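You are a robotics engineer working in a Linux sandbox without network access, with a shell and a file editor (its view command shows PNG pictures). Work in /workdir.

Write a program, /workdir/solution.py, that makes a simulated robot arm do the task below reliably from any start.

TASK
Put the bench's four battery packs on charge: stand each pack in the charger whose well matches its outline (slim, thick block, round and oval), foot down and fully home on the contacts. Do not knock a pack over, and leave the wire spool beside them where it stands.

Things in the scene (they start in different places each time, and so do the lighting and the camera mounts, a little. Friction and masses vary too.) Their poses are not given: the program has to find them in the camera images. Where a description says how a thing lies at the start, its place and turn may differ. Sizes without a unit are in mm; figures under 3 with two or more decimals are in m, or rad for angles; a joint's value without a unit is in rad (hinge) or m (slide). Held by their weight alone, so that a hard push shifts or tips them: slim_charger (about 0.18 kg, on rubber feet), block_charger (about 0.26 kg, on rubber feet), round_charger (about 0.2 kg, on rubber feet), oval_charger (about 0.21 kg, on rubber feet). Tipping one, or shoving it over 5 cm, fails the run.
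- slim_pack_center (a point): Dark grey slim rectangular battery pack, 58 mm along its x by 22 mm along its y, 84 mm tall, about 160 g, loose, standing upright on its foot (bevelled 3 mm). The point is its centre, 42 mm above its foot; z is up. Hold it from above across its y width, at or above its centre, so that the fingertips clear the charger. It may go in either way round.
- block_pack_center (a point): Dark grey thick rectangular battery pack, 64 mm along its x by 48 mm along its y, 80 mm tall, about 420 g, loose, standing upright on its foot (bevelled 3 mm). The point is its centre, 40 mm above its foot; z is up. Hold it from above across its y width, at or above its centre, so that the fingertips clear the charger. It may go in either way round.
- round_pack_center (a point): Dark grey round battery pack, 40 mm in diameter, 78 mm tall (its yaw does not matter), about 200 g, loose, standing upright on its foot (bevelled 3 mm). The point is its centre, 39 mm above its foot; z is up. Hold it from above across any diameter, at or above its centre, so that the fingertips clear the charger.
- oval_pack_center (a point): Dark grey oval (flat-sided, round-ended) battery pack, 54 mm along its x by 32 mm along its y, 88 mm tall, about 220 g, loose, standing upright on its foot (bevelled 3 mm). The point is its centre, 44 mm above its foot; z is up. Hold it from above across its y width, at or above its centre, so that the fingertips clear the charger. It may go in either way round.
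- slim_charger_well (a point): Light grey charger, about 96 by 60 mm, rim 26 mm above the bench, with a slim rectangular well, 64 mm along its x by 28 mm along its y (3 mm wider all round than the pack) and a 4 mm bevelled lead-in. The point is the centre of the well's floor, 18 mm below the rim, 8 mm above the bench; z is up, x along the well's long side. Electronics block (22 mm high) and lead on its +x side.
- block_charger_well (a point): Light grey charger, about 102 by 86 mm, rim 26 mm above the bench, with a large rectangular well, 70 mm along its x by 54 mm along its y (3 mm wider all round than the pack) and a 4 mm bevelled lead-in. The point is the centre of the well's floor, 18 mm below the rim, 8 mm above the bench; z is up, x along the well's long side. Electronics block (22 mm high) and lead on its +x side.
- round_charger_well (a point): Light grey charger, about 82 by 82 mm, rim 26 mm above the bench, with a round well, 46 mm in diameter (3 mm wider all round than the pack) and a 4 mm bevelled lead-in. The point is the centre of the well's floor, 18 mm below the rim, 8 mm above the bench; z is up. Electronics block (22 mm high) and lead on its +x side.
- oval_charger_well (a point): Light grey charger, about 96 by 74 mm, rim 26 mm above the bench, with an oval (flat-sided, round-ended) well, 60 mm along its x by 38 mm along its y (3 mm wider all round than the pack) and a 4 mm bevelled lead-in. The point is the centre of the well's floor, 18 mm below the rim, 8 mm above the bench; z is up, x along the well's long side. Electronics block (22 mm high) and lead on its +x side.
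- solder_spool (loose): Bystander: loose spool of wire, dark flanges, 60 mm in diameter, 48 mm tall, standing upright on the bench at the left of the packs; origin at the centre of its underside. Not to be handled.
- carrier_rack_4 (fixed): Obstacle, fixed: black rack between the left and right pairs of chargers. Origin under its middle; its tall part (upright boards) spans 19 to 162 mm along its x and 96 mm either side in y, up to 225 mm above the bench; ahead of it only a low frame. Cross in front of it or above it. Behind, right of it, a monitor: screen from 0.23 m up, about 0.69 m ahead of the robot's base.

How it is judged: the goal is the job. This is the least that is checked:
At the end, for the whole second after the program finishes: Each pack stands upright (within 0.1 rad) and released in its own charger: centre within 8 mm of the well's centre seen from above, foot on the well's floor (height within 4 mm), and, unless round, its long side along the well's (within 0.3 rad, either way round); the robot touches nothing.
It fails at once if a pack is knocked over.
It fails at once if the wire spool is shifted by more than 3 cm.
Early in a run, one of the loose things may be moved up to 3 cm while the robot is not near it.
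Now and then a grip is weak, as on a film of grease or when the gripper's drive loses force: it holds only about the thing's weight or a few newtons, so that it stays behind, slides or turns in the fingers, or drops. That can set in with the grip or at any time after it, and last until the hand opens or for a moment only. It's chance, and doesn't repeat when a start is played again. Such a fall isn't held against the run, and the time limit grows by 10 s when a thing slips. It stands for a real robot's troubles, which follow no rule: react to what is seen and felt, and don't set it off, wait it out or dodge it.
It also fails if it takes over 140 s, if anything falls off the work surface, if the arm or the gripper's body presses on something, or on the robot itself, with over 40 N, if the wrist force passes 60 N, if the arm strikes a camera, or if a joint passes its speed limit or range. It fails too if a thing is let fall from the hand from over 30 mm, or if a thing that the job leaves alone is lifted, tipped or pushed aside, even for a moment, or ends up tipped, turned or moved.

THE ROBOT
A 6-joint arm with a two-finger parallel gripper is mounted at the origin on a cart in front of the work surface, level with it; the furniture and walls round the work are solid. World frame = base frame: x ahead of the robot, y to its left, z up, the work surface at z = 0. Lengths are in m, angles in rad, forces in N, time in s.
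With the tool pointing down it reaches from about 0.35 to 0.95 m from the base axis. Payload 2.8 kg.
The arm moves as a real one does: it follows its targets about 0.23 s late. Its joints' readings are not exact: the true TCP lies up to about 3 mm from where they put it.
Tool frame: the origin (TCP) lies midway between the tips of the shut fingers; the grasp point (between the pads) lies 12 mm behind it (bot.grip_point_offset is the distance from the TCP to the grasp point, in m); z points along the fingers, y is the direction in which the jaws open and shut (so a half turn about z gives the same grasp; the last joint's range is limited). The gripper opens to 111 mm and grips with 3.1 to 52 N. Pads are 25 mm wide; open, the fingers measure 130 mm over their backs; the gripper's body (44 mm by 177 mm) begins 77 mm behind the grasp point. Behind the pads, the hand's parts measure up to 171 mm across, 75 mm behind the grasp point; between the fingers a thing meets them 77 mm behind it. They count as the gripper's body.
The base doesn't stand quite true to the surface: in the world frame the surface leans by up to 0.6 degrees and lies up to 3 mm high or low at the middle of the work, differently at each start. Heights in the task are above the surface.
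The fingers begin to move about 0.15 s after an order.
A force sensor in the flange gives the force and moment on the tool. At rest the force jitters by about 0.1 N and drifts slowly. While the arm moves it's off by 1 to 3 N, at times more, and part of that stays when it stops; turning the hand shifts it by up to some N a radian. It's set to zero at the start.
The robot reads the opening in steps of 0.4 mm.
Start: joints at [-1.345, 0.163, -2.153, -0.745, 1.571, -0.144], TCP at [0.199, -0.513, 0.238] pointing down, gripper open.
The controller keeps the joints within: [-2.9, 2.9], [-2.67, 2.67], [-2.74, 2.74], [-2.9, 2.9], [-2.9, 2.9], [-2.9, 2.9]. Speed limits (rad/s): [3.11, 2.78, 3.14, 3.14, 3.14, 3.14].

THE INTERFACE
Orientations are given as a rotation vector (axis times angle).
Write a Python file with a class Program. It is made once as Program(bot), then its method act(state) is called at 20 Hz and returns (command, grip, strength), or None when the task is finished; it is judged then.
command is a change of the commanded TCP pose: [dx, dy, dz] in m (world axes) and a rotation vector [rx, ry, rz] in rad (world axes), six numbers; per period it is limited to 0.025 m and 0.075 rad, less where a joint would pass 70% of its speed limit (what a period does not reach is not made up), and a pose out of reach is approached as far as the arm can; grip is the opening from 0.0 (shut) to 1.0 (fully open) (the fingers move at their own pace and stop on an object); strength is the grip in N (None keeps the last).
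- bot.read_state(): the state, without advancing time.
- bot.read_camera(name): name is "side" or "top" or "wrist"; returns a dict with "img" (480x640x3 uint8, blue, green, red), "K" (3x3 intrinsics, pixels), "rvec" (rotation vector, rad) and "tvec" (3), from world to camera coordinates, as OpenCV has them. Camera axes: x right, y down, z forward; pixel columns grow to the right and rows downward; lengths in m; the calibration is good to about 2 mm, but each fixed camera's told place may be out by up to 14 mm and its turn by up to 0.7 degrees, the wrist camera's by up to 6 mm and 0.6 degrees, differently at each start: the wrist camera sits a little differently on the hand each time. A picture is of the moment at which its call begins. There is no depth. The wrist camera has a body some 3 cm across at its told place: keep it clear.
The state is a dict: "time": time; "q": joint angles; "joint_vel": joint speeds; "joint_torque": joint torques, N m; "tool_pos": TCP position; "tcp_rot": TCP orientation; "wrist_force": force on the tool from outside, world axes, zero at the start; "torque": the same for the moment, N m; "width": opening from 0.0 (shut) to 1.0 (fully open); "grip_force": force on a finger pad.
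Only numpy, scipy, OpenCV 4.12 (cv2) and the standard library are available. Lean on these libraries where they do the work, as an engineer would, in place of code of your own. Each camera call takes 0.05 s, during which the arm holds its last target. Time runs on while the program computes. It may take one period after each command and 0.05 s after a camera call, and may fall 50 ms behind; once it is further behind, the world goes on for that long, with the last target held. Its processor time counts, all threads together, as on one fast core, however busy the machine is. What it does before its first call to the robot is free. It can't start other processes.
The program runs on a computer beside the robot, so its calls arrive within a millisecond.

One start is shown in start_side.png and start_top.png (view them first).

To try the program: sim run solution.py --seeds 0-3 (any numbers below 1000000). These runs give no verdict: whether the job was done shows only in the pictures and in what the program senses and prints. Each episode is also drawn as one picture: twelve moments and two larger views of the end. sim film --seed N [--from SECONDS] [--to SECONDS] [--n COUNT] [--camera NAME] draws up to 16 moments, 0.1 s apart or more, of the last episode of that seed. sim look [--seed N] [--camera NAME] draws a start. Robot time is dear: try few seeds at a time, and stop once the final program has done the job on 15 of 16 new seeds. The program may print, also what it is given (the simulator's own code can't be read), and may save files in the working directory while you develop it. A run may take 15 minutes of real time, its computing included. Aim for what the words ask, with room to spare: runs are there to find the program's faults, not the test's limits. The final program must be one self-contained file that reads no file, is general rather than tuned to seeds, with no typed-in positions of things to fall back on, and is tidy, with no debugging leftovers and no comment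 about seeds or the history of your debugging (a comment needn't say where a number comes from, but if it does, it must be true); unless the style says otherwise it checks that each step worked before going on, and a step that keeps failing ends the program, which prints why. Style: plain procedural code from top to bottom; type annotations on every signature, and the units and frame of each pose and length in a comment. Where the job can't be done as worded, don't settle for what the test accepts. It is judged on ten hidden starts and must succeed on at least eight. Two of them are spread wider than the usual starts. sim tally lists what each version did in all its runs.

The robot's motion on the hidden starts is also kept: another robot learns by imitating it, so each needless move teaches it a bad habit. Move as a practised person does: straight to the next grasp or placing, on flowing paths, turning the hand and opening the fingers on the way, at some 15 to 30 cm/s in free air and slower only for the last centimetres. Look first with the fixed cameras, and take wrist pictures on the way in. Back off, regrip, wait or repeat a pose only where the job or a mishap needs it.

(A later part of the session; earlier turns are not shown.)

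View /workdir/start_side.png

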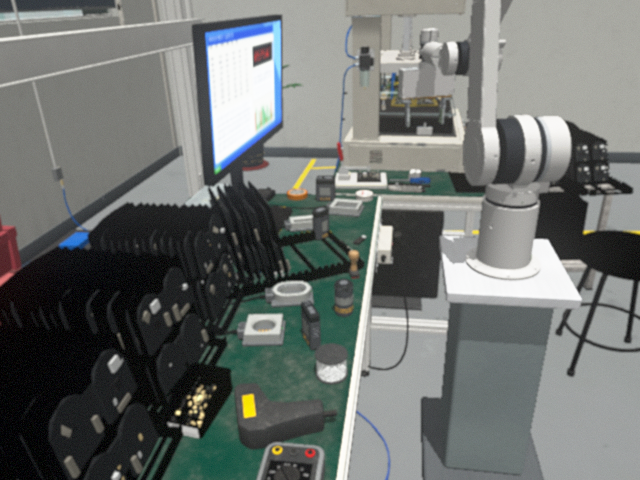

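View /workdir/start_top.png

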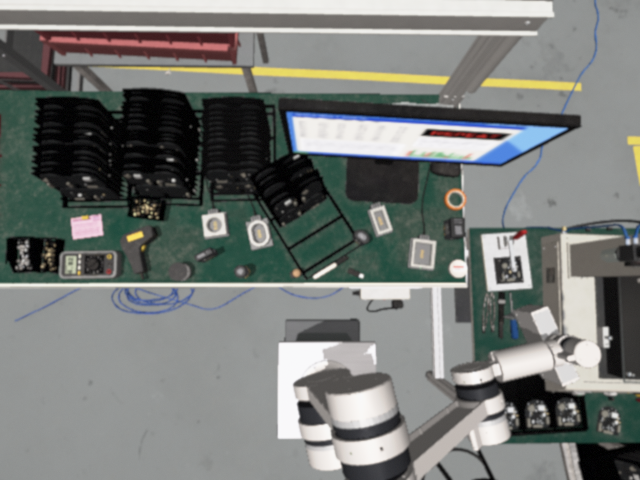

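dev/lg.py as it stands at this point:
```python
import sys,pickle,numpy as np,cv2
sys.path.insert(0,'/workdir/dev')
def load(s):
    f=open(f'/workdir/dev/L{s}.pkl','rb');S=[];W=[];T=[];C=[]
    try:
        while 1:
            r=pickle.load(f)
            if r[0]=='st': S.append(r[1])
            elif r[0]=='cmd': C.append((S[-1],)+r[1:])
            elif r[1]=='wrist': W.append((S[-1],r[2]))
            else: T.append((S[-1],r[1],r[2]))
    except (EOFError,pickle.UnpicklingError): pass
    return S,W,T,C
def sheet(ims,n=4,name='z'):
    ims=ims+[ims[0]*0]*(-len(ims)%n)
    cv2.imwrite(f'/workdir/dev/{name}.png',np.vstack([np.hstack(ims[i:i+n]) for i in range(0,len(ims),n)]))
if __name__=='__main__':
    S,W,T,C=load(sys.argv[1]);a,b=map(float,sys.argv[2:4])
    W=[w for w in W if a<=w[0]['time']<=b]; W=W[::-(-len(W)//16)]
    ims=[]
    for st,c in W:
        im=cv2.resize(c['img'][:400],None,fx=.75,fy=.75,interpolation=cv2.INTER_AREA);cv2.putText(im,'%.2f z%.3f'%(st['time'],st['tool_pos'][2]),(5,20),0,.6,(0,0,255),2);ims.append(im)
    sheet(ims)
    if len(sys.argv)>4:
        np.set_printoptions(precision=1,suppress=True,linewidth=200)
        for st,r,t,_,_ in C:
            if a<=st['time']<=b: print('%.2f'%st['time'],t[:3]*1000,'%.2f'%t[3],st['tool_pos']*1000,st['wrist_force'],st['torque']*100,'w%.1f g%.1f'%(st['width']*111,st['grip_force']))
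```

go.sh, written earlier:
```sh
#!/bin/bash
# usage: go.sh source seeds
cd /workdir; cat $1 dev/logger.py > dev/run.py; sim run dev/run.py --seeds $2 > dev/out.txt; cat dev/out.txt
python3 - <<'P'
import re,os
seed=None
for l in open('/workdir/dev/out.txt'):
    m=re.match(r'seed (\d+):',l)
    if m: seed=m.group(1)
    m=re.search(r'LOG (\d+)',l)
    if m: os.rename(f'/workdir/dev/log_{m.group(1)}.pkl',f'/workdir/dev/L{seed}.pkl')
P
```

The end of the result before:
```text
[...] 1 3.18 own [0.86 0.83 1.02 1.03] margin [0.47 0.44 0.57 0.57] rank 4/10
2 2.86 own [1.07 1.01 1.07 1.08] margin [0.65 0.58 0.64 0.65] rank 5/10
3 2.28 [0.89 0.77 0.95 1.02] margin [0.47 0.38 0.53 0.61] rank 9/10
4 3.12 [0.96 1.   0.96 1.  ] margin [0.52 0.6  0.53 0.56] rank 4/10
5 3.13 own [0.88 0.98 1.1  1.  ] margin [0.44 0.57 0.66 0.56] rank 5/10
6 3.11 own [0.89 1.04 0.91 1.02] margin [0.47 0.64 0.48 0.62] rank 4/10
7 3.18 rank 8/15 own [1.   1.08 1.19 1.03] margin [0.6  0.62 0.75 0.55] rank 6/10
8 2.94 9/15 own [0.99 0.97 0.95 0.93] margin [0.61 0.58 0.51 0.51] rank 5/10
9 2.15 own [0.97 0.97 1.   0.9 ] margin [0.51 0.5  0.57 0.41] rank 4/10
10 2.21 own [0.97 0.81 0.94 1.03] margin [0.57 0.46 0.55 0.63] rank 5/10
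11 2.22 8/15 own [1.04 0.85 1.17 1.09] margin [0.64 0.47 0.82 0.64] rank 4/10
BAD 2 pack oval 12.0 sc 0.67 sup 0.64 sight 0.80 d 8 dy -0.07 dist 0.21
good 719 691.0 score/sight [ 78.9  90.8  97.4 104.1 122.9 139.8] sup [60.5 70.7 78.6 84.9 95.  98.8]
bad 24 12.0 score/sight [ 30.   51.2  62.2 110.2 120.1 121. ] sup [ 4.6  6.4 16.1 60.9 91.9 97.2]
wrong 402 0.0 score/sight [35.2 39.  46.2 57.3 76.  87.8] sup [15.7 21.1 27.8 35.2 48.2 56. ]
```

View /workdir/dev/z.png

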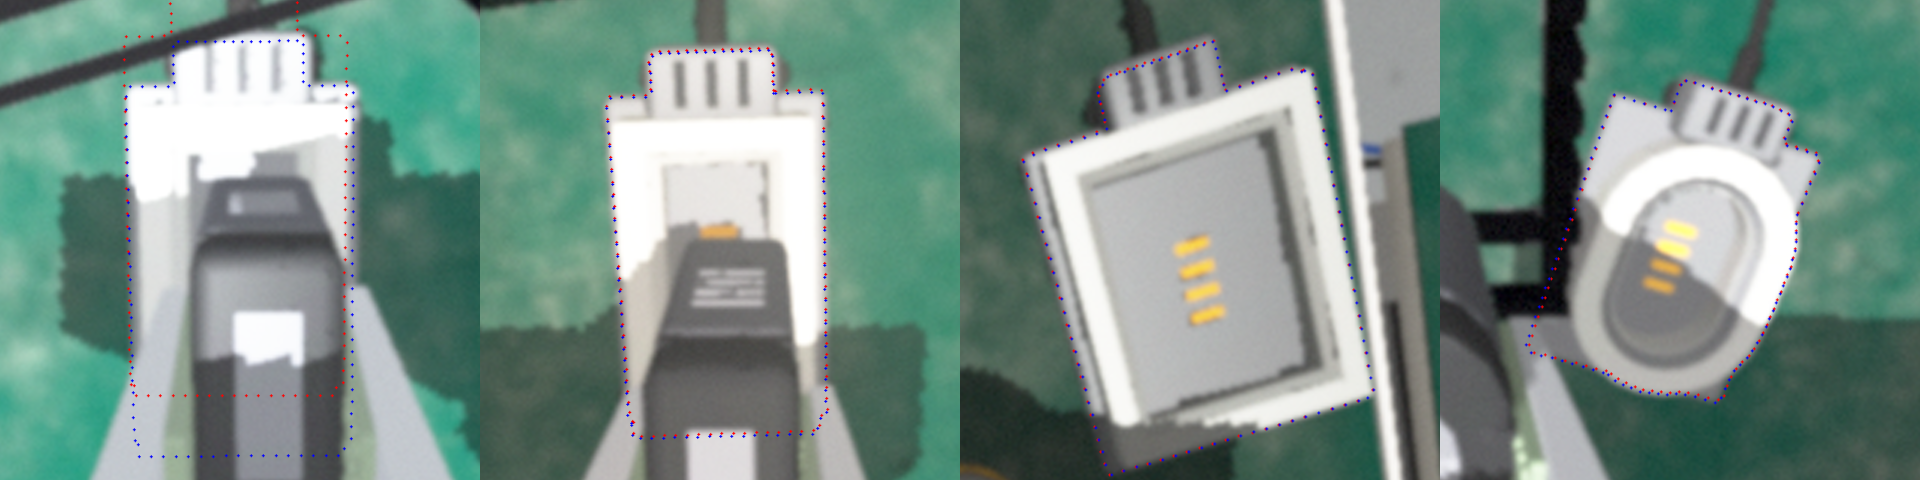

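```bash
cd /workdir; rm dev/L{0,1,3,4}.pkl; dev/go.sh solution.py 5-10 | grep -v "waited 0.00\|LOG\|drawn"
```

```text
seed 5: ran (30.05 s, 0.6 s of it while the program computed)
  peaks (forces smoothed over 0.04 s; joint_speed as a share of its limit): {'wrist_N': 17.34, 'joint_speed': 0.42}
  printed:
    slim [ 0.405 -0.241  0.044 -0.262  0.   ] [ 0.52   0.257  0.052 -0.262  0.   ] 0.98
      gripped 3.70 w22.0 f45.0 [ 0.7 -0.   2.3] z -0.0005
      touch 7.40 [-1.4 -1.1  3.2] [-8.1 -6.2 16.3] slide 0.0
      unloaded 7.65 0.4
      seated? [-3.  -1.   2.4] 1.0 0.54
    block [0.475 0.091 0.041 0.524 0.15 ] [0.54  0.403 0.049 0.262 0.15 ] 0.73
      gripped 10.75 w47.9 f45.0 [0.6 0.1 2.2] z 0.002
      touch 14.20 [-0.1 -0.2  0.4] [-7.7 -8.1  6.6] slide 0.0
        waited 0.30
      unloaded 14.55 8.2
      seated? [-0.4 -0.7 -0.5] 0.94 1.0
    round [0.376 0.258 0.043 0.251 0.   ] [ 0.5   -0.088  0.051  0.251  0.   ] 0.61
      gripped 17.75 w39.5 f45.2 [0.6 0.2 2. ] z 0.0037
      touch 20.65 [-1.5 -0.4 11.5] [-6.4 -6.8  7.4] slide 0.0
    round pack: blocked at its charger, trying again
      touch 21.95 [ 0.4 -0.9 -1.1] [-8.  -2.3 15. ] slide 0.0
      unloaded 22.20 -0.6
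      seated? [ 1.7 -2.  -2.5] 1.0 1.0
    oval [ 0.504 -0.215  0.05   0.262  0.   ] [ 0.504 -0.362  0.058  0.     0.   ] 0.29
      gripped 25.05 w31.9 f44.9 [ 0.7 -0.8  2.2] z 0.0029
      touch 27.35 [-0.5 -0.5 -0. ] [-3.  -2.4  4.5] slide 0.0
      unloaded 27.65 2.6
      seated? [-1.3  1.  -0.8] 1.0 0.76
    All four packs are on charge.
seed 6: ran (29.12 s, 0.67 s of it while the program computed)
  peaks (forces smoothed over 0.04 s; joint_speed as a share of its limit): {'wrist_N': 18.01, 'joint_speed': 0.38}
  printed:
    round [ 0.387 -0.325  0.041 -0.677  0.   ] [ 0.537 -0.364  0.049 -0.677  0.   ] 0.54
      gripped 3.37 w39.1 f45.3 [ 1.  -0.2  2.1] z 0.0023
      touch 5.77 [ 0.3 -0.8 -0.4] [-6.9  2.7 13.9] slide 0.0
      unloaded 6.07 3.4
      seated? [ 0.5 -0.8  0.6] 1.0 1.0
    slim [ 0.392 -0.166  0.046  0.785  0.   ] [ 0.468 -0.235  0.054  0.     0.   ] 0.64
      gripped 9.82 w22.0 f44.7 [ 0.9 -0.9  2.2] z 0.0038
      touch 11.97 [ 2.2  3.  12.9] [-10.1  -4.7  18.8] slide 1.6
    slim pack: blocked at its charger, trying again
      touch 13.02 [-1.9  1.4  6.4] [-3.1  2.4 11.5] slide 1.6
      unloaded 13.27 -0.6
      seated? [-3.1  0.5  1.7] 1.0 0.85
    oval [ 0.456  0.073  0.05  -0.262  0.   ] [0.538 0.319 0.058 0.    0.   ] 0.6
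        waited 0.05
      gripped 16.92 w31.9 f45.0 [ 1.2 -0.6  2.1] z 0.0054
        waited 0.35
      touch 20.27 [ 2.3  1.  -1.8] [-13.9  -5.8  15.1] slide 0.0
      unloaded 20.57 1.3
      seated? [ 1.8 -0.5 -1. ] 1.0 0.91
    block [0.403 0.324 0.045 0.524 0.   ] [0.523 0.438 0.053 0.    0.   ] 0.41
      gripped 23.47 w47.9 f45.0 [ 1.1 -0.2  2.1] z 0.0045
      touch 26.32 [ 1.5  1.2 -0.2] [-14.6  -6.4  11. ] slide 0.0
        waited 0.35
      unloaded 26.72 2.7
      seated? [1.6 0.8 0.2] 1.0 1.0
    All four packs are on charge.
seed 7: ran (30.92 s, 0.67 s of it while the program computed)
  peaks (forces smoothed over 0.04 s; joint_speed as a share of its limit): {'wrist_N': 19.47, 'joint_speed': 0.37}
  printed:
    slim [ 0.441 -0.301  0.044 -1.309  0.   ] [ 0.516 -0.412  0.052 -0.262  0.   ] 1.18
      gripped 3.47 w22.0 f45.0 [ 0.6 -1.   2.4] z 0.0003
      touch 6.42 [-0.3 -1.1  1. ] [-9.1  5.3 14.2] slide 0.0
        waited 0.40
      unloaded 6.77 17.7
      seated? [-0.6 -2.   0.5] 1.0 1.0
    oval [ 0.384 -0.33   0.046 -1.047  0.   ] [ 0.459  0.412  0.054 -0.262  0.   ] 1.03
        waited 0.05
      gripped 10.02 w31.9 f45.0 [ 0.1 -1.6  2. ] z 0.0007
      touch 15.07 [0.8 1.3 0.3] [-6.1 -2.1 12.2] slide 0.0
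        waited 0.40
      unloaded 15.42 12.6
      seated? [1.  0.2 0.6] 1.0 0.85
    block [ 0.416  0.189  0.042 -0.524  0.   ] [0.513 0.285 0.05  0.    0.   ] 0.44
      gripped 18.67 w47.9 f44.9 [1.  0.1 2.1] z 0.005
      touch 21.37 [0.3 1.2 1.7] [-11.1   0.   15.4] slide 0.0
        waited 0.40
      unloaded 21.72 0.5
      seated? [-1.3  0.7  0.9] 1.0 0.66
    round [0.363 0.266 0.046 0.021 0.   ] [ 0.537 -0.061  0.054  0.021  0.   ] 0.53
      gripped 24.62 w39.1 f45.1 [ 1.2 -0.1  2.2] z 0.0044
      touch 28.17 [-0.7 -1.7  0.2] [-6.4  1.4  6. ] slide 0.0
        waited 0.40
      unloaded 28.47 4.2
      seated? [-1.6 -1.3  0.3] 1.0 1.0
    All four packs are on charge.
seed 8: stopped at 16.63 s: the force at the wrist passed 60 N (16.63 s, 0.63 s of it while the program computed)
  peaks (forces smoothed over 0.04 s; joint_speed as a share of its limit): {'wrist_N': 65.39, 'joint_speed': 0.35}
  printed:
    round [ 0.483 -0.415  0.041 -0.677  0.   ] [ 0.441  0.233  0.049 -0.154  0.   ] 1.05
      gripped 3.43 w39.5 f45.2 [ 0.8 -0.9  2.2] z 0.0002
      touch 7.83 [ 0.4 -0.2 -2.2] [ 6.1 -1.6 11.4] slide 0.0
      unloaded 8.08 1.3
      seated? [-0.9 -0.5 -0.3] 1.0 1.0
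    oval [ 0.513  0.33   0.046 -0.785  0.   ] [0.487 0.479 0.054 0.    0.   ] 0.43
      gripped 10.98 w31.9 f45.0 [-0.9 -0.7  1.2] z 0.0032
      touch 13.48 [ 1.5  0.3 -1.5] [ 4.2 -5.4 16.8] slide 0.0
      unloaded 13.78 4.3
      seated? [ 0.2 -0.8 -0.7] 1.0 0.93
    block [ 0.489  0.102  0.044 -0.785  0.   ] [ 0.546 -0.189  0.052 -0.262  0.   ] 1.46
seed 9: ran (27.29 s, 0.64 s of it while the program computed)
  peaks (forces smoothed over 0.04 s; joint_speed as a share of its limit): {'wrist_N': 21.15, 'joint_speed': 0.39}
  printed:
    slim [ 0.39  -0.205  0.044 -0.785  0.   ] [ 0.502 -0.352  0.052  0.     0.   ] 0.69
      gripped 3.69 w22.0 f45.0 [ 0.8 -1.   2.3] z 0.0022
      touch 6.79 [ 0.2 -1.5  2.2] [-7.3  8.7 15.4] slide 0.0
        waited 0.40
      unloaded 7.14 2.0
      seated? [-1.5 -0.5  1. ] 1.0 0.67
    oval [ 0.454 -0.276  0.048 -0.785  0.   ] [ 0.499 -0.127  0.056  0.     0.   ] 0.46
        waited 0.10
      gripped 10.24 w31.9 f44.9 [ 0.6 -0.9  1.9] z 0.0035
      touch 12.84 [ 1.4 -1.2  0.5] [-6.2  7.4 17.5] slide 0.0
      unloaded 13.04 1.6
      seated? [-1.1  0.4  1. ] 1.0 0.82
    block [0.447 0.162 0.043 0.262 0.   ] [ 0.503  0.264  0.051 -0.262  0.   ] 0.48
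      gripped 16.39 w47.9 f45.0 [ 0.7 -0.3  2.1] z 0.001
      touch 18.64 [-1.6 -0.6  0.1] [-11.5   2.3  13.4] slide 0.0
      unloaded 18.89 0.4
      seated? [-3.3 -0.6 -0.3] 1.0 1.0
    round [ 0.382  0.373  0.042 -0.741  0.   ] [ 0.502  0.397  0.05  -0.741  0.   ] 0.36
      gripped 21.89 w39.1 f45.4 [0.7 0.1 1.9] z 0.0012
      touch 24.54 [ 0.7 -0.4  0.8] [-7.  -4.8 13.9] slide 0.0
        waited 0.30
      unloaded 24.89 5.3
      seated? [-1.4  0.7 -0.5] 1.0 1.0
    All four packs are on charge.
seed 10: ran (32.86 s, 0.46 s of it while the program computed)
  peaks (forces smoothed over 0.04 s; joint_speed as a share of its limit): {'wrist_N': 17.41, 'joint_speed': 0.4}
  printed:
    oval [ 0.378 -0.318  0.046 -2.094  0.3  ] [0.534 0.263 0.054 0.    0.3  ] 1.48
      gripped 3.31 w31.9 f44.5 [ 0.2 -0.6  2.2] z 0.0009
      touch 8.16 [ 0.3 -0.2 -4.5] [ 2.1 -3.3  7.2] slide 0.0
      unloaded 8.41 1.4
      seated? [ 2.1 -0.3 -0.2] 0.92 1.0
    slim [0.434 0.181 0.045 0.785 0.   ] [ 0.476 -0.265  0.053  0.262  0.   ] 0.7
      gripped 11.36 w22.0 f44.6 [ 1.  -0.1  2.1] z 0.0024
      touch 14.96 [ 0.9 -1.  -3. ] [-2.7  0.6 15.7] slide 0.0
      unloaded 15.21 0.7
      seated? [ 0.8  0.5 -1.2] 1.0 0.72
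    block [ 0.501 -0.075  0.047  0.524  0.   ] [ 0.492  0.419  0.055 -0.262  0.   ] 0.74
      gripped 18.21 w47.9 f45.0 [ 0.6 -0.8  2.2] z 0.0047
      touch 22.36 [1.2 0.2 1. ] [-7.5 -9.  13.8] slide 0.0
        waited 0.35
      unloaded 22.71 4.8
      seated? [ 0.8  0.2 -0.8] 1.0 0.71
    round [ 0.405  0.248  0.046 -0.123  0.   ] [ 0.504 -0.394  0.054 -0.123  0.   ] 0.85
      gripped 25.81 w39.1 f45.3 [0.8 0.1 1.8] z 0.0034
      touch 30.16 [ 0.9 -0.6 -2.3] [-1.6  2.1 13.3] slide 0.0
      unloaded 30.46 4.3
      seated? [ 1.  -0.2 -0.5] 1.0 1.0
    All four packs are on charge.
6 run
```

```bash
cd /workdir; python3 dev/lg.py 8 16.0 17 p; python3 dev/lg.py 8 15 17;cp dev/z.png dev/z2.png;  python3 dev/lg.py 6 11.2 13.6 p; sim film --seed 8 --from 16.0 --to 16.6 --n 4 --camera top
```

View /workdir/dev/z2.png

View /workdir/dev/z.png

```text
16.03 [470.2 141.  165.3] -0.80 [463.2 212.4 165.5] [ 3.3 -2.8  0.1] [-6.7 -1.1 -6.4] w71.8 g0.0
16.08 [473.6 129.6 164.4] -0.82 [462.9 201.2 165.8] [ 3.7 -1.5 -2.1] [ 0.9  1.1 -6.4] w71.8 g0.0
16.13 [482.1 112.5 157.7] -0.87 [463.3 189.6 166. ] [ 3.3  0.3 -0.6] [ 1.4  0.6 -4.5] w71.8 g0.0
16.23 [484.7 108.7 152.5] -0.88 [466.2 165.1 166. ] [ 3.7 -2.2  0.2] [-3.9  0.4 -6.4] w71.8 g0.0
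16.28 [486.7 106.3 145.9] -0.89 [468.2 154.5 165.9] [ 2.3 -0.1 -1. ] [ 0.4  2.9 -6. ] w71.8 g0.0
16.33 [488.9 104.  128.4] -0.91 [471.5 144.4 166.1] [ 4.1 -0.2  0.2] [-3.7  1.4 -5.8] w71.8 g0.0
16.43 [489.4 103.6 117.5] -0.91 [479.3 127.6 163.9] [ 2.3 -0.2 -1.1] [-3.9 -2.6 -5.6] w71.8 g0.0
16.48 [489.6 103.5 107.5] -0.91 [482.2 121.6 160.1] [ 2.   1.4 -0.3] [-3.4 -0.  -3.8] w71.8 g0.0
16.53 [490.1 103.5  92.6] -0.91 [484.8 117.1 154.5] [ 2.  -0.8  0.3] [-4.2 -0.9 -5.7] w71.8 g0.0
11.22 [ 448.1 -244.3  127.1] 0.08 [ 431.4 -217.4  163.5] [-6.5 -3.3  0.6] [-11.1  22.1 -22.4] w22.0 g45.0
11.32 [ 448.4 -244.7  114.5] 0.08 [ 436.7 -225.2  156.4] [-8.  -2.4 -1.3] [ -7.   22.3 -23.2] w22.0 g45.0
11.37 [ 448.5 -244.8  103.3] 0.08 [ 439.2 -228.6  152.1] [-7.6 -2.5 -2.8] [ -6.6  23.1 -22.8] w22.0 g45.0
11.42 [ 448.7 -244.5   85.4] 0.08 [ 441.9 -231.8  147.1] [-7.8 -1.  -0.3] [-10.1  21.7 -20.9] w22.0 g45.0
11.52 [ 448.8 -244.5   83.1] 0.08 [ 445.6 -236.2  130.9] [-5.6 -2.   0.7] [ -9.5  16.1 -15.2] w22.0 g45.0
11.57 [ 448.8 -244.4   78.9] 0.08 [ 446.5 -237.3  121.3] [-7.3 -2.3 -1.2] [ -4.7  22.5 -17.2] w22.0 g45.0
11.62 [ 448.8 -244.2   67.8] 0.07 [ 447.9 -238.6  112.4] [-6.5 -1.5  0.4] [ -7.9  18.2 -17.1] w22.0 g45.0
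11.72 [ 448.7 -244.2   65.3] 0.07 [ 449.4 -239.8   96. ] [-5.1 -1.  -0.9] [ -5.3  19.2 -19.6] w22.0 g45.0
11.77 [ 448.7 -244.2   63.3] 0.07 [ 449.8 -240.1   89.7] [-5.3 -1.5 -1.2] [ -2.7  21.6 -16.2] w22.0 g45.0
11.82 [ 448.6 -244.1   60.2] 0.07 [ 450.6 -240.7   84.9] [-6.2 -2.1 -0.1] [ -9.9  18.6 -18.6] w22.0 g9.0
11.92 [ 448.6 -244.1   58.9] 0.07 [ 450.6 -240.7   75.2] [-5.7 -1.9 -0.8] [ -6.2  21.4 -17.2] w22.0 g9.0
11.97 [ 448.6 -244.1   73.8] 0.07 [ 450.8 -241.    71.8] [-10.1  -4.7  18.8] [-36.8  81.7 -17. ] w22.0 g9.0
12.02 [ 448.6 -244.1   75.8] 0.07 [ 450.9 -241.4   69. ] [-6.9 -2.4  0.8] [-25.3  16.8 -20.9] w22.0 g6.6
12.07 [ 448.6 -244.2   79.8] 0.07 [ 450.1 -241.4   66.2] [-8.2 -3.5 -1.8] [-33.6  22.2 -21.8] w22.0 g9.0
12.12 [ 448.5 -244.2   85.7] 0.07 [ 449.6 -241.8   65.6] [-7.  -2.8 -0.8] [-12.4  18.  -15.6] w22.0 g9.0
12.17 [ 448.4 -244.2   93.7] 0.07 [ 449.5 -242.3   66.9] [-6.5 -1.7 -1.5] [ -7.   18.6 -17. ] w22.0 g9.0
12.22 [ 448.2 -244.3  101.5] 0.07 [ 448.8 -242.6   69.1] [-7.2 -1.4 -1.9] [ -3.4  21.7 -18.5] w22.0 g9.0
12.27 [ 447.9 -244.4  106.9] 0.07 [ 448.2 -242.7   72.9] [-7.  -2.2 -1.8] [ -5.9  19.6 -14.4] w22.0 g9.0
12.32 [ 447.3 -244.6  107.1] 0.07 [ 448.  -243.    78.2] [-6.  -2.  -1.1] [ -7.4  22.2 -17.4] w22.0 g9.0
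12.37 [ 447.2 -244.7   98.4] 0.07 [ 447.8 -243.1   84.5] [-5.4 -2.8 -0.7] [ -7.3  19.5 -15.2] w22.0 g9.0
12.47 [ 447.1 -244.7   92.2] 0.07 [ 447.7 -243.5   97.3] [-5.9 -1.1 -1. ] [ -4.6  20.2 -18. ] w22.0 g9.0
12.52 [ 447.  -244.7   84. ] 0.07 [ 447.7 -243.8  101.9] [-5.8 -2.1 -1.3] [ -6.4  18.4 -13.3] w22.0 g45.0
12.57 [ 447.1 -244.7   69.8] 0.07 [ 447.9 -244.1  104. ] [-6.4 -1.5  0.1] [ -5.   18.5 -15.1] w22.0 g45.0
12.67 [ 447.1 -244.7   66.1] 0.07 [ 446.7 -243.3   99. ] [-8.1 -2.4 -0.8] [ -4.5  22.8 -16.9] w22.0 g45.0
12.72 [ 447.2 -244.7   63.5] 0.07 [ 446.8 -243.4   94.5] [-7.9 -0.8 -0.9] [ -3.5  19.2 -15.1] w22.0 g45.0
12.77 [ 447.2 -244.7   59.3] 0.07 [ 447.  -243.5   88.7] [-6.7 -2.6 -0.5] [ -4.   14.8 -15.3] w22.0 g45.0
12.87 [ 447.2 -244.7   58. ] 0.07 [ 445.4 -242.9   74.6] [-9.4 -0.5 -1.4] [ -2.9  19.8 -20.8] w22.0 g9.0
12.92 [ 447.3 -244.7   56.7] 0.07 [ 444.8 -242.7   69.1] [-6.1 -1.8  0.1] [ -5.7  -5.7 -16.2] w22.0 g9.0
12.97 [ 447.3 -244.7   55.4] 0.07 [ 444.7 -242.9   65.4] [-6.2 -1.3 -1.2] [  1.3  -0.9 -17.7] w22.0 g9.0
13.02 [ 447.3 -244.7   65.2] 0.07 [ 445.5 -243.6   63.2] [-3.1  2.4 11.5] [ 90.3 -26.5 -25.7] w22.0 g9.0
13.07 [ 447.3 -244.7   65.2] 0.07 [ 447.  -244.8   62.3] [-3.8  2.6 14.9] [124.4  -5.7 -16.8] w22.4 g9.1
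13.12 [ 447.3 -244.7   65.2] 0.07 [ 447.5 -245.2   61.3] [-7.3  4.2 18.4] [144.2  34.5 -18.6] w22.8 g9.1
13.17 [ 447.3 -244.7   65.2] 0.07 [ 447.4 -245.1   60.9] [-6.3  4.6 16.2] [147.3  21.8 -17.8] w22.4 g9.2
13.22 [ 447.3 -244.7   65.2] 0.07 [ 447.4 -245.1   61. ] [-6.   4.4  9.3] [137.3  14.2 -18.2] w22.4 g9.1
13.27 [ 447.3 -244.7   65.2] 0.07 [ 446.9 -245.5   61.2] [-7.1 -1.7 -1.5] [ -6.2  19.3 -15.9] w22.4 g8.8
13.32 [ 447.3 -244.7   65.2] 0.07 [ 446.5 -245.3   61.3] [-6.  -2.5 -2.6] [ -6.4  -0.2 -14.5] w22.4 g8.8
13.37 [ 447.3 -244.7   65.2] 0.07 [ 446.3 -245.2   61.9] [-6.4 -2.1 -1.8] [ -4.4   2.8 -16.3] w22.4 g8.9
13.42 [ 447.3 -244.7   65.2] 0.07 [ 446.3 -245.2   62.8] [-6.9 -1.8 -2.1] [ -1.4   8.1 -15.5] w22.4 g8.9
13.47 [ 447.3 -244.7   65.2] 0.07 [ 446.4 -245.6   63.8] [-7.1 -1.8 -0.2] [ -5.1  18.8 -15.6] w24.7 g0.0
13.52 [ 447.3 -244.7   65.2] 0.07 [ 446.6 -245.7   64.6] [-6.6 -1.4 -0.7] [ -3.7  17.7 -16.1] w29.9 g0.0
13.57 [ 447.3 -244.7   67.2] 0.07 [ 446.7 -245.8   65.1] [-6.9 -2.3  0.3] [ -6.6  18.8 -15. ] w35.5 g0.0
picture: /workdir/pics/part_1_8.png
```

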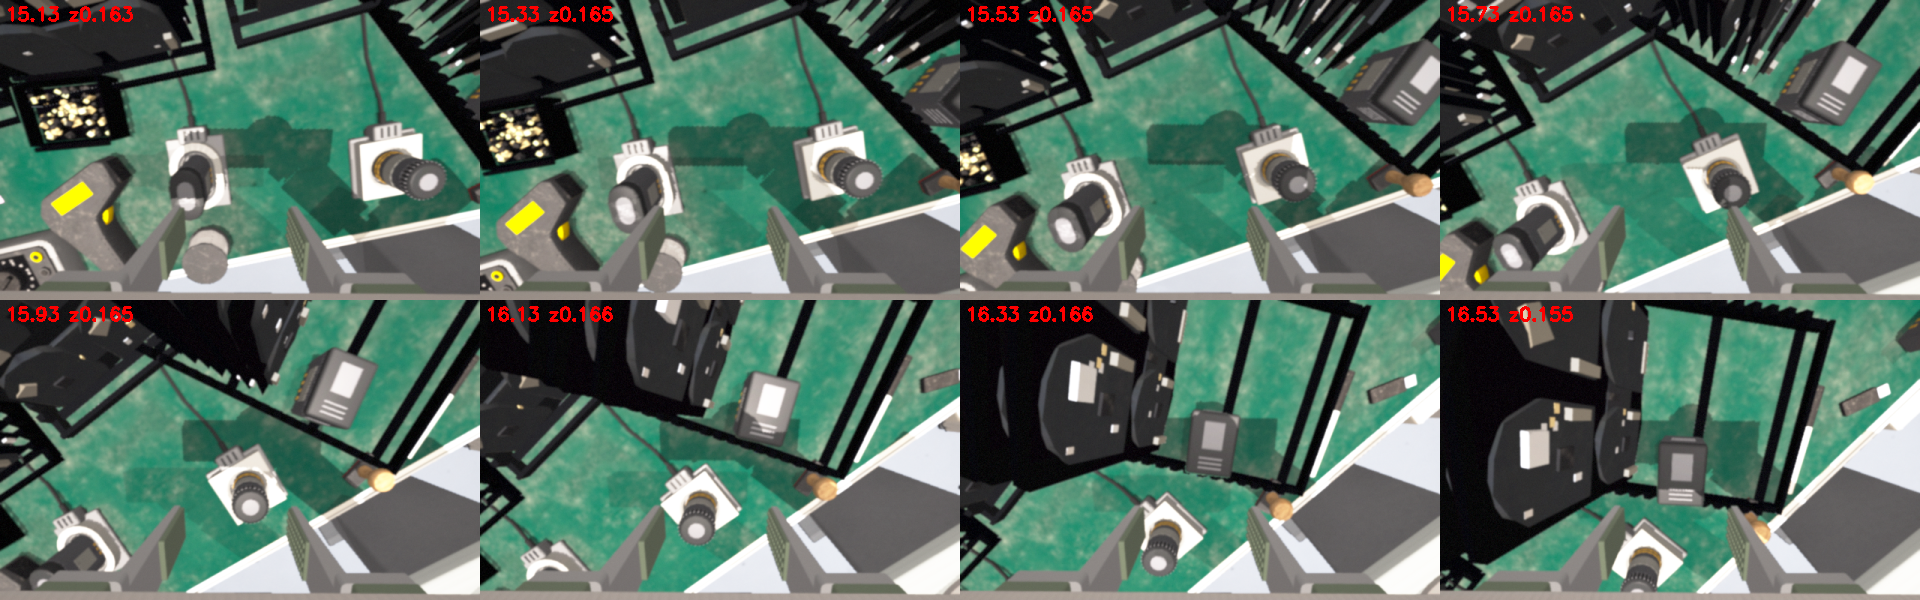

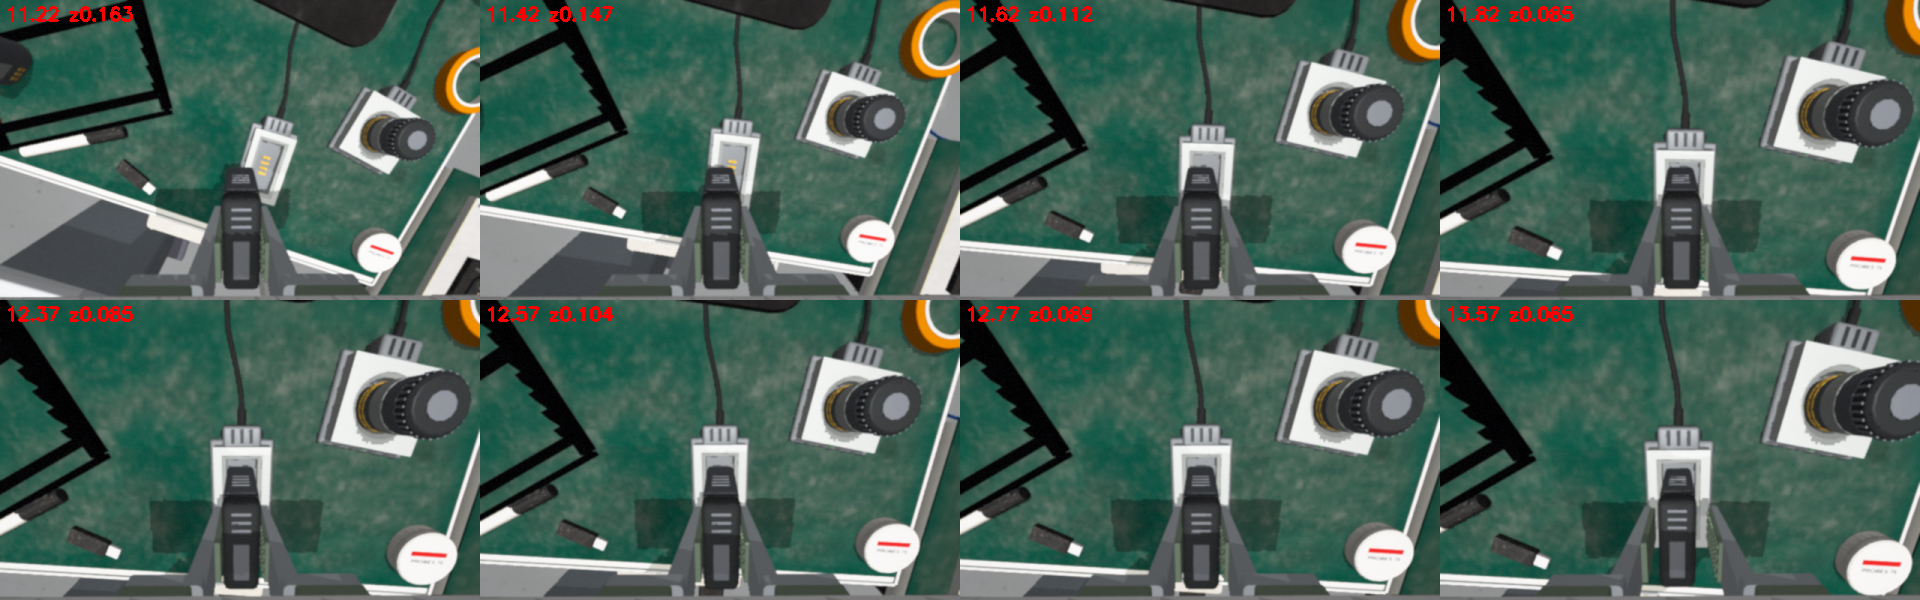

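```bash
cd /workdir && wc -l solution.py && sed -n 1,420p solution.py
```

```bash
cd /workdir && sed -n 420,760p solution.py
```

```bash
cd /workdir && sed -n 760,1200p solution.py; cat dev/go.sh; cat dev/lg.py; cat dev/t7.py; sim tally
```

```text
1098 solution.py
"""Put four battery packs into their chargers.

The top camera gives the layout.  Wrist pictures taken on the way in refine the pack and the
charger that the hand is heading for, and watch the pack while it is carried.

Units: m, rad, s, N.  World frame: the robot's base, x ahead, y left, z up.  Tool frame: origin
between the fingertips, z along the fingers, y across the jaws, x towards the wrist camera.
A pose is a 4x4 matrix that maps a thing's own frame into the frame named beside it.  The own
frame of a pack, a charger or the spool has its origin under its middle, z up, x along its length.
A hand pose is [x, y, z, yaw, lean]: the TCP (m, world), the heading of tool x (rad, not wrapped)
and the angle (rad) by which the hand leans away from its camera, about the jaws' axis.
"""
import itertools
from collections.abc import Callable, Generator
from dataclasses import dataclass, field, replace
from typing import Any

import cv2
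import numpy as np
from scipy.ndimage import binary_fill_holes, gaussian_filter1d, maximum_filter
from scipy.optimize import linear_sum_assignment
from scipy.spatial.transform import Rotation

cv2.setNumThreads(1)

Array = np.ndarray
Command = tuple[Array, float, float]
Steps = Generator[Command, None, Any]

# Length, width, height and corner radius of a pack, m.
PACK_SIZE = {"slim": (0.058, 0.022, 0.084, 0.002), "block": (0.064, 0.048, 0.080, 0.002),
             "round": (0.040, 0.040, 0.078, 0.020), "oval": (0.054, 0.032, 0.088, 0.016)}
# Length, width and corner radius of the light label on a pack's top, and its offset along the pack, m.
LABEL_SIZE = {"slim": (0.0247, 0.0094, 0.0, 0.0087), "block": (0.0272, 0.0203, 0.0, 0.009),
              "round": (0.018, 0.018, 0.009, 0.0), "oval": (0.029, 0.016, 0.008, 0.0)}
# Length and width of a charger's base plate, then length, width and corner radius of its rim, m.
CHARGER_SIZE = {"slim": (0.094, 0.058, 0.087, 0.051, 0.0), "block": (0.100, 0.084, 0.093, 0.077, 0.0),
                "round": (0.080, 0.080, 0.073, 0.073, 0.0), "oval": (0.093, 0.071, 0.085, 0.063, 0.0315)}
KINDS = tuple(PACK_SIZE)
WELL_FLOOR, RIM_HEIGHT = 0.008, 0.026  # m above the bench
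MONITOR_X = 0.69  # m, world
WORK_AREA = np.array([(0.30, -0.55), (0.80, 0.70)])  # m, world: least and greatest x and y mapped
MAP_CELL = 0.003  # m per cell of the maps of the work area

# The arm's links as fitted to its joint and TCP readings, m.
SHOULDER_HEIGHT, UPPER_ARM, FOREARM = 0.2974, 0.4161, 0.3506
WRIST_LINK, WRIST_OFFSET, TOOL_LENGTH = 0.2192, 0.0791, 0.2319
JAW_SPAN = 0.111  # m, fully open
PAD_MIDDLE = 0.020  # m behind the TCP
FINGER_GAP = 0.012  # m between each open finger and the pack
GRIP_FORCE, SEATING_GRIP = 45.0, 9.0  # N; the lighter grip lets a pack yield when it touches down
CONTACT_FORCE = 5.5  # N

PERIOD = 0.05  # s
PICTURE_INTERVAL = 0.2  # s between wrist pictures
SPEED, CREEP_SPEED = 0.26, 0.025  # m/s
ACCELERATION = 0.8  # m/s^2
METRIC = np.array([1.0, 1.0, 1.0, 0.24, 0.24])  # m of path per m or rad of a hand pose
PATH_STEP, ROUNDING = 0.002, 0.026  # m: spacing of a path's points, and smoothing of its corners
CRUISE_HEIGHT = 0.165  # m, TCP, world: a carried pack clears the others, the gripper's body the racks
RACK_BERTH = 0.085  # m kept between the TCP and the racks when passing
OVERTRAVEL = 0.008  # m by which a pack is aimed below the surface it is to touch
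PENALTY = 60.0  # m of extra travel worth spending per m of missing margin
ATTEMPTS = 5
DEBUG = []  # DEV


class TaskError(Exception):
    """A step has failed for good."""


# ---------------------------------------------------------------- geometry

def make_pose(position: Any = (0.0, 0.0, 0.0), rotvec: Any = (0.0, 0.0, 0.0)) -> Array:
    """Pose from a position (m) and a rotation vector (rad), both in the outer frame."""
    pose = np.eye(4)
    pose[:3, :3] = cv2.Rodrigues(np.array(rotvec, float))[0]
    pose[:3, 3] = np.ravel(position)
    return pose


def transform(pose: Array, points: Array) -> Array:
    """Points (m) of a pose's own frame, in its outer frame."""
    return points @ pose[:3, :3].T + pose[:3, 3]


def nudge(pose: Array, change: Array) -> Array:
    """Pose shifted by change[:3] (m) and turned about its origin by change[3:] (rad), outer axes."""
    moved = make_pose(pose[:3, 3] + change[:3], change[3:])
    moved[:3, :3] = moved[:3, :3] @ pose[:3, :3]
    return moved


def difference(pose: Array, start: Array) -> Array:
    """The change (m, rad, outer axes) that nudges start into pose."""
    turn = Rotation.from_matrix(pose[:3, :3] @ start[:3, :3].T).as_rotvec()
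    return np.r_[pose[:3, 3] - start[:3, 3], turn]


def variances(*deviations: float) -> Array:
    """Diagonal covariance of a nudge from its six standard deviations (m, rad)."""
    return np.diag(np.square(deviations))


def heading(pose: Array) -> float:
    """Direction (rad) of a world pose's x axis seen from above."""
    return float(np.arctan2(pose[1, 0], pose[0, 0]))


def apart(first: Array, second: Array) -> float:
    """Distance (m) between two world points seen from above."""
    return float(np.hypot(first[0] - second[0], first[1] - second[1]))


def wrap(angle: Any, period: float = 2 * np.pi) -> Any:
    """Angle (rad) brought within half a period of zero."""
    return (angle + period / 2) % period - period / 2


def ramp(value: Any, zero_at: float, one_at: float) -> Any:
    return np.clip((value - zero_at) / (one_at - zero_at), 0.0, 1.0)


def prism(length: float, width: float, radius: float, bottom: float, top: float) -> Array:
    """Vertices (m, own frame) of an upright prism on a centred rectangle with rounded corners."""
    outline = []
    for quarter, (sx, sy) in enumerate(((1, 1), (-1, 1), (-1, -1), (1, -1))):
        for angle in (quarter + np.linspace(0, 1, 7 if radius > 0.005 else 2)) * np.pi / 2:
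            outline.append((sx * (length / 2 - radius) + radius * np.cos(angle),
                            sy * (width / 2 - radius) + radius * np.sin(angle)))
    return np.array([(x, y, z) for z in (bottom, top) for x, y in outline])


# ---------------------------------------------------------------- what things look like

def greenness(bgr: Array) -> Array:
    blue, green, red = bgr[..., 0], bgr[..., 1], bgr[..., 2]
    return (green - (red + blue) / 2) / (green + 10)


def not_mat(bgr: Array, mat: Any = 0.12) -> Array:
    """1 for grey pixels, 0 for those as green as the bench's mat."""
    return ramp(greenness(bgr) / mat, 0.95, 0.2)


def dark_grey(bgr: Array, mat: Any = 0.12) -> Array:
    return not_mat(bgr, mat) * ramp(bgr[..., 1], 175, 130) * ramp(bgr[..., 1], 8, 18)


def light_grey(bgr: Array, mat: Any = 0.2) -> Array:
    return not_mat(bgr, mat / 2) * ramp(bgr[..., 1], 35, 75)


def olive(bgr: Array) -> Array:
    """1 for the colour of the finger pads."""
    blue, green, red = bgr[..., 0], bgr[..., 1], bgr[..., 2]
    return ramp((green - 0.6 * blue - 0.4 * red) / (green + 10), 0.04, 0.12)


def lightness(bgr: Array) -> Array:
    return 2.0 * np.log(bgr[..., 1] + 10)


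def local_mat(image: Array, cell: float) -> Array:
    """Greenness of the mat around each cell (m) of a plan view."""
    green = greenness(image)
    is_mat = cv2.erode((green > 0.08).astype(np.float32), np.ones((3, 3), np.uint8))
    total, share = (cv2.blur(layer, (round(0.04 / cell),) * 2) for layer in (green * is_mat, is_mat))
    return (total + 0.002) / (share + 0.01)


@dataclass
class Shape:
    parts: list[Array]  # vertices of convex parts, m, own frame
    colour: Callable[..., Array]  # higher on the shape than around it
    height: float = 0.0  # m
    reach: float = 0.0  # m from the own z axis to the farthest vertex
    period: float = 0.0  # rad of yaw after which it looks the same; 0 if round
    patch: Array | None = None  # vertices of the markings or the well's mouth on its top, m, own frame
    contrast: float = 1.0  # positive if the patch is lighter than the top around it


def pack_shape(kind: str) -> Shape:
    """Prism with bevelled foot and top."""
    length, width, height, radius = PACK_SIZE[kind]
    label_length, label_width, label_radius, offset = LABEL_SIZE[kind]
    body = prism(length - 0.001, width - 0.001, radius - 0.0005, 0.003, height - 0.003)
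    ends = prism(length - 0.006, width - 0.006, max(radius - 0.003, 0.0), 0.0, height)
    markings = prism(label_length + 2.2 * offset, label_width, label_radius, height, height)
    return Shape([np.vstack([body, ends])], dark_grey, height, np.hypot(body[:, 0], body[:, 1]).max(),
                 0.0 if length == width else np.pi, markings)


def label_shape(kind: str, end: int) -> Shape:
    """A pack's label alone, at its +x (end 1) or -x (end -1) end."""
    length, width, radius, offset = LABEL_SIZE[kind]
    height = PACK_SIZE[kind][2]
    return Shape([prism(length, width, radius, height, height) + (end * offset, 0.0, 0.0)], lightness)


def charger_shape(kind: str) -> Shape:
    """Base plate, the walls of the well, and the electronics block."""
    length, width, rim_length, rim_width, rim_radius = CHARGER_SIZE[kind]
    pack_length, pack_width, _, pack_radius = PACK_SIZE[kind]
    parts = [prism(length, width, 0.0, 0.002, WELL_FLOOR),
             prism(rim_length, rim_width, rim_radius, WELL_FLOOR, RIM_HEIGHT),
             prism(0.015, 0.031, 0.0, 0.002, 0.022) + (rim_length / 2 + 0.0075, 0.0, 0.0)]
    mouth = prism(pack_length + 0.010, pack_width + 0.010, pack_radius + 0.005, RIM_HEIGHT, RIM_HEIGHT)
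    return Shape(parts, light_grey, RIM_HEIGHT, np.hypot(length, width) / 2, 2 * np.pi, mouth, -2.0)


def pad_parts(opening: float) -> list[Array]:
    """The olive part of the two finger pads (m, tool frame) at an opening in m."""
    pad = prism(0.023, 0.003, 0.0, -0.048, -0.002)
    return [pad + (0.0, side * (opening / 2 + 0.0015), 0.0) for side in (-1, 1)]


def hand_parts(opening: float) -> list[Array]:
    """Convex covers of the fingers and the gripper's body (m, tool frame) at an opening in m."""
    parts = [prism(0.044, 0.180, 0.0, -0.120, -0.089)]
    for side in (-1, 1):
        tip = prism(0.026, 0.009, 0.0, -0.002, 0.001) + (0.0, side * (opening / 2 + 0.004), 0.0)
        root = prism(0.028, 0.014, 0.0, -0.089, -0.070) + (0.0, side * (opening / 2 + 0.007), 0.0)
        slide = prism(0.030, 0.040, 0.0, -0.089, -0.072) + (0.0, side * (opening / 2 + 0.020), 0.0)
        parts += [np.vstack([tip, root]), slide]
    return parts


PACK_SHAPES = [pack_shape(kind) for kind in KINDS]
CHARGER_SHAPES = [charger_shape(kind) for kind in KINDS]
SPOOL_SHAPE = Shape([prism(0.060, 0.060, 0.030, 0.0, 0.048)], dark_grey, 0.048, 0.030)


# ---------------------------------------------------------------- finding a shape in a picture

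@dataclass
class View:
    image: Array  # blue, green, red
    lens: Array  # 3x3 intrinsics, pixels
    camera: Array  # pose of the camera in the frame in which things are located
    clear: Array  # 1 where the picture is not covered by the hand or its load
    time: float = 0.0  # s


@dataclass
class Fit:
    pose: Array  # in the view's frame
    spread: Array  # 6x6 covariance of a nudge of the pose, m and rad
    support: float  # share of the outline in sight that lies on a matching edge
    sight: float  # share of the outline that is in sight


def make_view(shot: dict[str, Any]) -> View:
    """View in the world frame from a camera's picture and its told pose."""
    camera = np.linalg.inv(make_pose(shot["tvec"], np.ravel(shot["rvec"])))
    return View(shot["img"], np.array(shot["K"]), camera, np.ones(shot["img"].shape[:2], np.uint8))


def project(view: View, points: Array) -> Array:
    """Pixels of points given in m in the view's frame."""
    rays = (points - view.camera[:3, 3]) @ view.camera[:3, :3] @ view.lens.T
    return rays[..., :2] / np.maximum(rays[..., 2:], 0.01)


def fill_hull(canvas: Array, pixels: Array, value: int) -> None:
    cv2.fillConvexPoly(canvas, cv2.convexHull(np.round(pixels * 16).astype(np.int32)), value, shift=4)


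def plan_view(view: View, corner: Array, cells: Array, cell: float) -> tuple[Array, Array]:
    """The picture and its clear mask on a level grid from corner (m, world): rows x, columns y."""
    grid = np.array([[0.0, cell, corner[0]], [cell, 0.0, corner[1]], [0.0, 0.0, corner[2]], [0, 0, 1]])
    homography = view.lens @ np.linalg.inv(view.camera)[:3] @ grid
    flags = cv2.INTER_LINEAR | cv2.WARP_INVERSE_MAP
    image, clear = (cv2.warpPerspective(layer, homography, (cells[1], cells[0]), flags=flags)
                    for layer in (view.image, view.clear))
    return image.astype(np.float32), clear.astype(np.float32)


def all_yaws(shape: Shape) -> Array:
    """Yaws (rad) that cover every look of a shape."""
    return np.arange(-shape.period / 2, shape.period / 2, np.pi / 12) if shape.period else np.zeros(1)


def search(view: View, shape: Shape, near: Array, radius: float, yaws: Array) -> tuple[float, Array]:
    """Best match (about 1 if clean) of a standing shape's silhouette and patch, and its world pose.

    The shape's origin is sought within radius (m) of near (m, world) at the given yaws (rad).
    """
    eye, top = view.camera[:3, 3], near + (0.0, 0.0, shape.height)
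    cell = max(0.002, 0.85 * eye[2] / view.lens[0, 0])  # m
    border, slack = round(0.008 / cell), round(radius / cell)  # cells
    turns = Rotation.from_euler("z", yaws[:, None]).as_matrix().transpose(0, 2, 1)

    def on_grid(vertices: Array) -> Array:
        rays = vertices @ turns + near - eye
        return (eye + rays * (top[2] - eye[2]) / rays[..., 2:] - top)[..., :2] / cell

    outlines = [on_grid(part) for part in shape.parts]
    patches = None if shape.patch is None else on_grid(shape.patch)
    extent = np.hstack(outlines).reshape(-1, 2)
    low = np.floor(extent.min(axis=0)).astype(int) - border - 1
    size = np.ceil(extent.max(axis=0)).astype(int) + border + 2 - low
    image, clear = plan_view(view, top + np.r_[low - slack, 0] * cell, size + 2 * slack, cell)
    coverage = (shape.colour(image, local_mat(image, cell)) - 0.5) * clear
    light = lightness(image)
    light = 0.2 * (light - np.average(light, weights=clear + 1e-6)) * clear
    evidence = np.dstack([coverage, light]).astype(np.float32)
    disc = cv2.getStructuringElement(cv2.MORPH_ELLIPSE, (2 * border + 1, 2 * border + 1))
    best = (-np.inf, near, 0.0)
    for index, yaw in enumerate(yaws):
        body, patch = np.zeros((2, *size), np.uint8)
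        template = np.zeros((*size, 2), np.float32)
        for outline in outlines:
            fill_hull(body, (outline[index] - low)[:, ::-1], 1)
        if patches is not None:
            fill_hull(patch, (patches[index] - low)[:, ::-1], 1)
            surround = (cv2.dilate(patch, disc) - patch) * body
            template[..., 1] = shape.contrast * (patch / patch.sum() - surround / surround.sum())
        inside, outside = (body - cv2.erode(body, disc)) * (1 - patch), cv2.dilate(body, disc) - body
        template[..., 0] = inside / inside.sum() - outside / outside.sum()
        _, score, _, (column, row) = cv2.minMaxLoc(cv2.matchTemplate(evidence, template, cv2.TM_CCORR))
        if score > best[0]:
            best = (score, near + np.array([row - slack, column - slack, 0]) * cell, yaw)
    return best[0], make_pose(best[1], (0.0, 0.0, best[2]))


def silhouette(view: View, shape: Shape, pose: Array) -> tuple[Array, Array]:
    """Points along a shape's outline (m, own frame) and their outward normals in the picture."""
    corners = [project(view, transform(pose, part)).astype(np.float32) for part in shape.parts]
    rings = [cv2.convexHull(pixels, returnPoints=False).ravel() for pixels in corners]
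    points, normals = [], []
    for index, (part, pixels, ring) in enumerate(zip(shape.parts, corners, rings)):
        ring = np.r_[ring, ring[0]]
        sides = np.diff(pixels[ring], axis=0)
        lengths = np.linalg.norm(sides, axis=1) + 1e-6
        run = np.r_[0.0, np.cumsum(lengths)]
        count = int(np.clip(run[-1] / 3, 30, 90))
        stations = (np.arange(count) + 0.5) / count * run[-1]
        own = np.column_stack([np.interp(stations, run, part[ring, axis]) for axis in range(3)])
        along = (sides / lengths[:, None])[np.searchsorted(run, stations) - 1]
        outer = np.ones(len(own), bool)
        for other in set(range(len(rings))) - {index}:
            hull = corners[other][rings[other]]
            outer &= [cv2.pointPolygonTest(hull, tuple(pixel), False) < 0
                      for pixel in project(view, transform(pose, own))]
        points.append(own[outer])
        normals.append(np.column_stack([along[:, 1], -along[:, 0]])[outer])
    return np.vstack(points), np.vstack(normals)


def find_edges(view: View, shape: Shape, pixels: Array, normals: Array,
               span: int) -> tuple[Array, Array, Array]:
    """Offset (pixels) of the shape's edge along each normal, whether it was found, and if in sight."""
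    steps = np.arange(-span - 3, span + 4)
    lines = (pixels[:, None] + steps[None, :, None] * normals[:, None]).astype(np.float32)
    profile = cv2.remap(view.image, lines, None, cv2.INTER_LINEAR).astype(np.float32)
    in_sight = cv2.remap(view.clear, lines, None, cv2.INTER_NEAREST)[:, span:span + 7].all(axis=1)
    colour = shape.colour(profile)
    change = np.linalg.norm(profile[:, 3:-1] - profile[:, 1:-3], axis=2)
    leaving = np.maximum(colour[:, :-4] - colour[:, 4:], 0.0)
    rating = np.sqrt(change) * leaving * np.exp(-0.5 * (steps[2:-2] / span) ** 2)
    rows, best = np.arange(len(pixels)), rating[:, 1:-1].argmax(axis=1) + 1
    before, peak, after = (change[rows, best + shift] for shift in (-1, 0, 1))
    fine = np.clip((after - before) / np.maximum(2 * (2 * peak - before - after), 1e-3), -1, 1)
    return steps[2:-2][best] + fine, in_sight & (leaving[rows, best] > 0.4), in_sight


def fit_outline(view: View, shapes: list[Shape], prior: Array, spread: Array, spans: tuple[int, ...]) -> Fit:
    """Pull the shapes' common pose (view's frame) from prior onto edges within spans pixels in turn."""
    pose, weight = prior, np.linalg.inv(spread)
    for span in spans:
        edges = []
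        for shape in shapes:
            points, normals = silhouette(view, shape, pose)
            pixels = project(view, transform(pose, points))
            edges.append((points, normals, pixels, *find_edges(view, shape, pixels, normals, span)))
        points, normals, pixels, offsets, found, in_sight = map(np.concatenate, zip(*edges))
        slopes = np.column_stack([
            ((project(view, transform(nudge(pose, step), points)) - pixels) * normals).sum(axis=1) / 1e-4
            for step in np.eye(6) * 1e-4])
        pull, step = weight @ difference(prior, pose), np.zeros(6)
        for tolerance in (span, span / 2, span / 4):
            trust = found / (1 + ((offsets - slopes @ step) / tolerance) ** 2) ** 2 / 3.0 ** 2
            certainty = weight + slopes.T @ (slopes * trust[:, None])
            step = np.linalg.solve(certainty, pull + slopes.T @ (trust * offsets))
        pose = nudge(pose, step)
    matched = found & (np.abs(offsets - slopes @ step) < 1.5)
    return Fit(pose, np.linalg.inv(certainty), matched.sum() / max(in_sight.sum(), 1), in_sight.mean())


# ---------------------------------------------------------------- the layout, from the top camera

@dataclass
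class Thing:
    shape: Shape
    pose: Array  # world
    mapped: Array | None  # m, world: where the top camera put it; None once the robot has touched it
    spread: Array | None = None  # 6x6 covariance (m, rad) while the wrist camera has a fix on it
    seen: float = -np.inf  # s, when the wrist camera last saw it


def bench_map(view: View, height: float) -> Array:
    """The work area's colours as seen at a height in m above the bench."""
    cells = np.round((WORK_AREA[1] - WORK_AREA[0]) / MAP_CELL).astype(int)
    return plan_view(view, np.r_[WORK_AREA[0], height], cells, MAP_CELL)[0]


def distance_map(covered: Array) -> Array:
    """Map of the distance (m) to the nearest covered cell."""
    return cv2.distanceTransform((covered == 0).astype(np.uint8), cv2.DIST_L2, 5) * MAP_CELL


def find_racks(view: View) -> Array:
    """Map of the distance (m) to the racks: dark areas, black in places and larger than any pack."""
    image = cv2.GaussianBlur(bench_map(view, 0.0), (0, 0), 1.0)
    brightness, square = image[..., 1], np.ones((5, 5), np.uint8)
    dark = ((not_mat(image) > 0.5) & (brightness < 90)).astype(np.uint8)
    dark = cv2.morphologyEx(cv2.morphologyEx(dark, cv2.MORPH_OPEN, square), cv2.MORPH_CLOSE, square)
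    dark = binary_fill_holes(dark).astype(np.uint8)
    cores = cv2.morphologyEx(dark, cv2.MORPH_OPEN, cv2.getStructuringElement(cv2.MORPH_ELLIPSE, (27, 27)))
```

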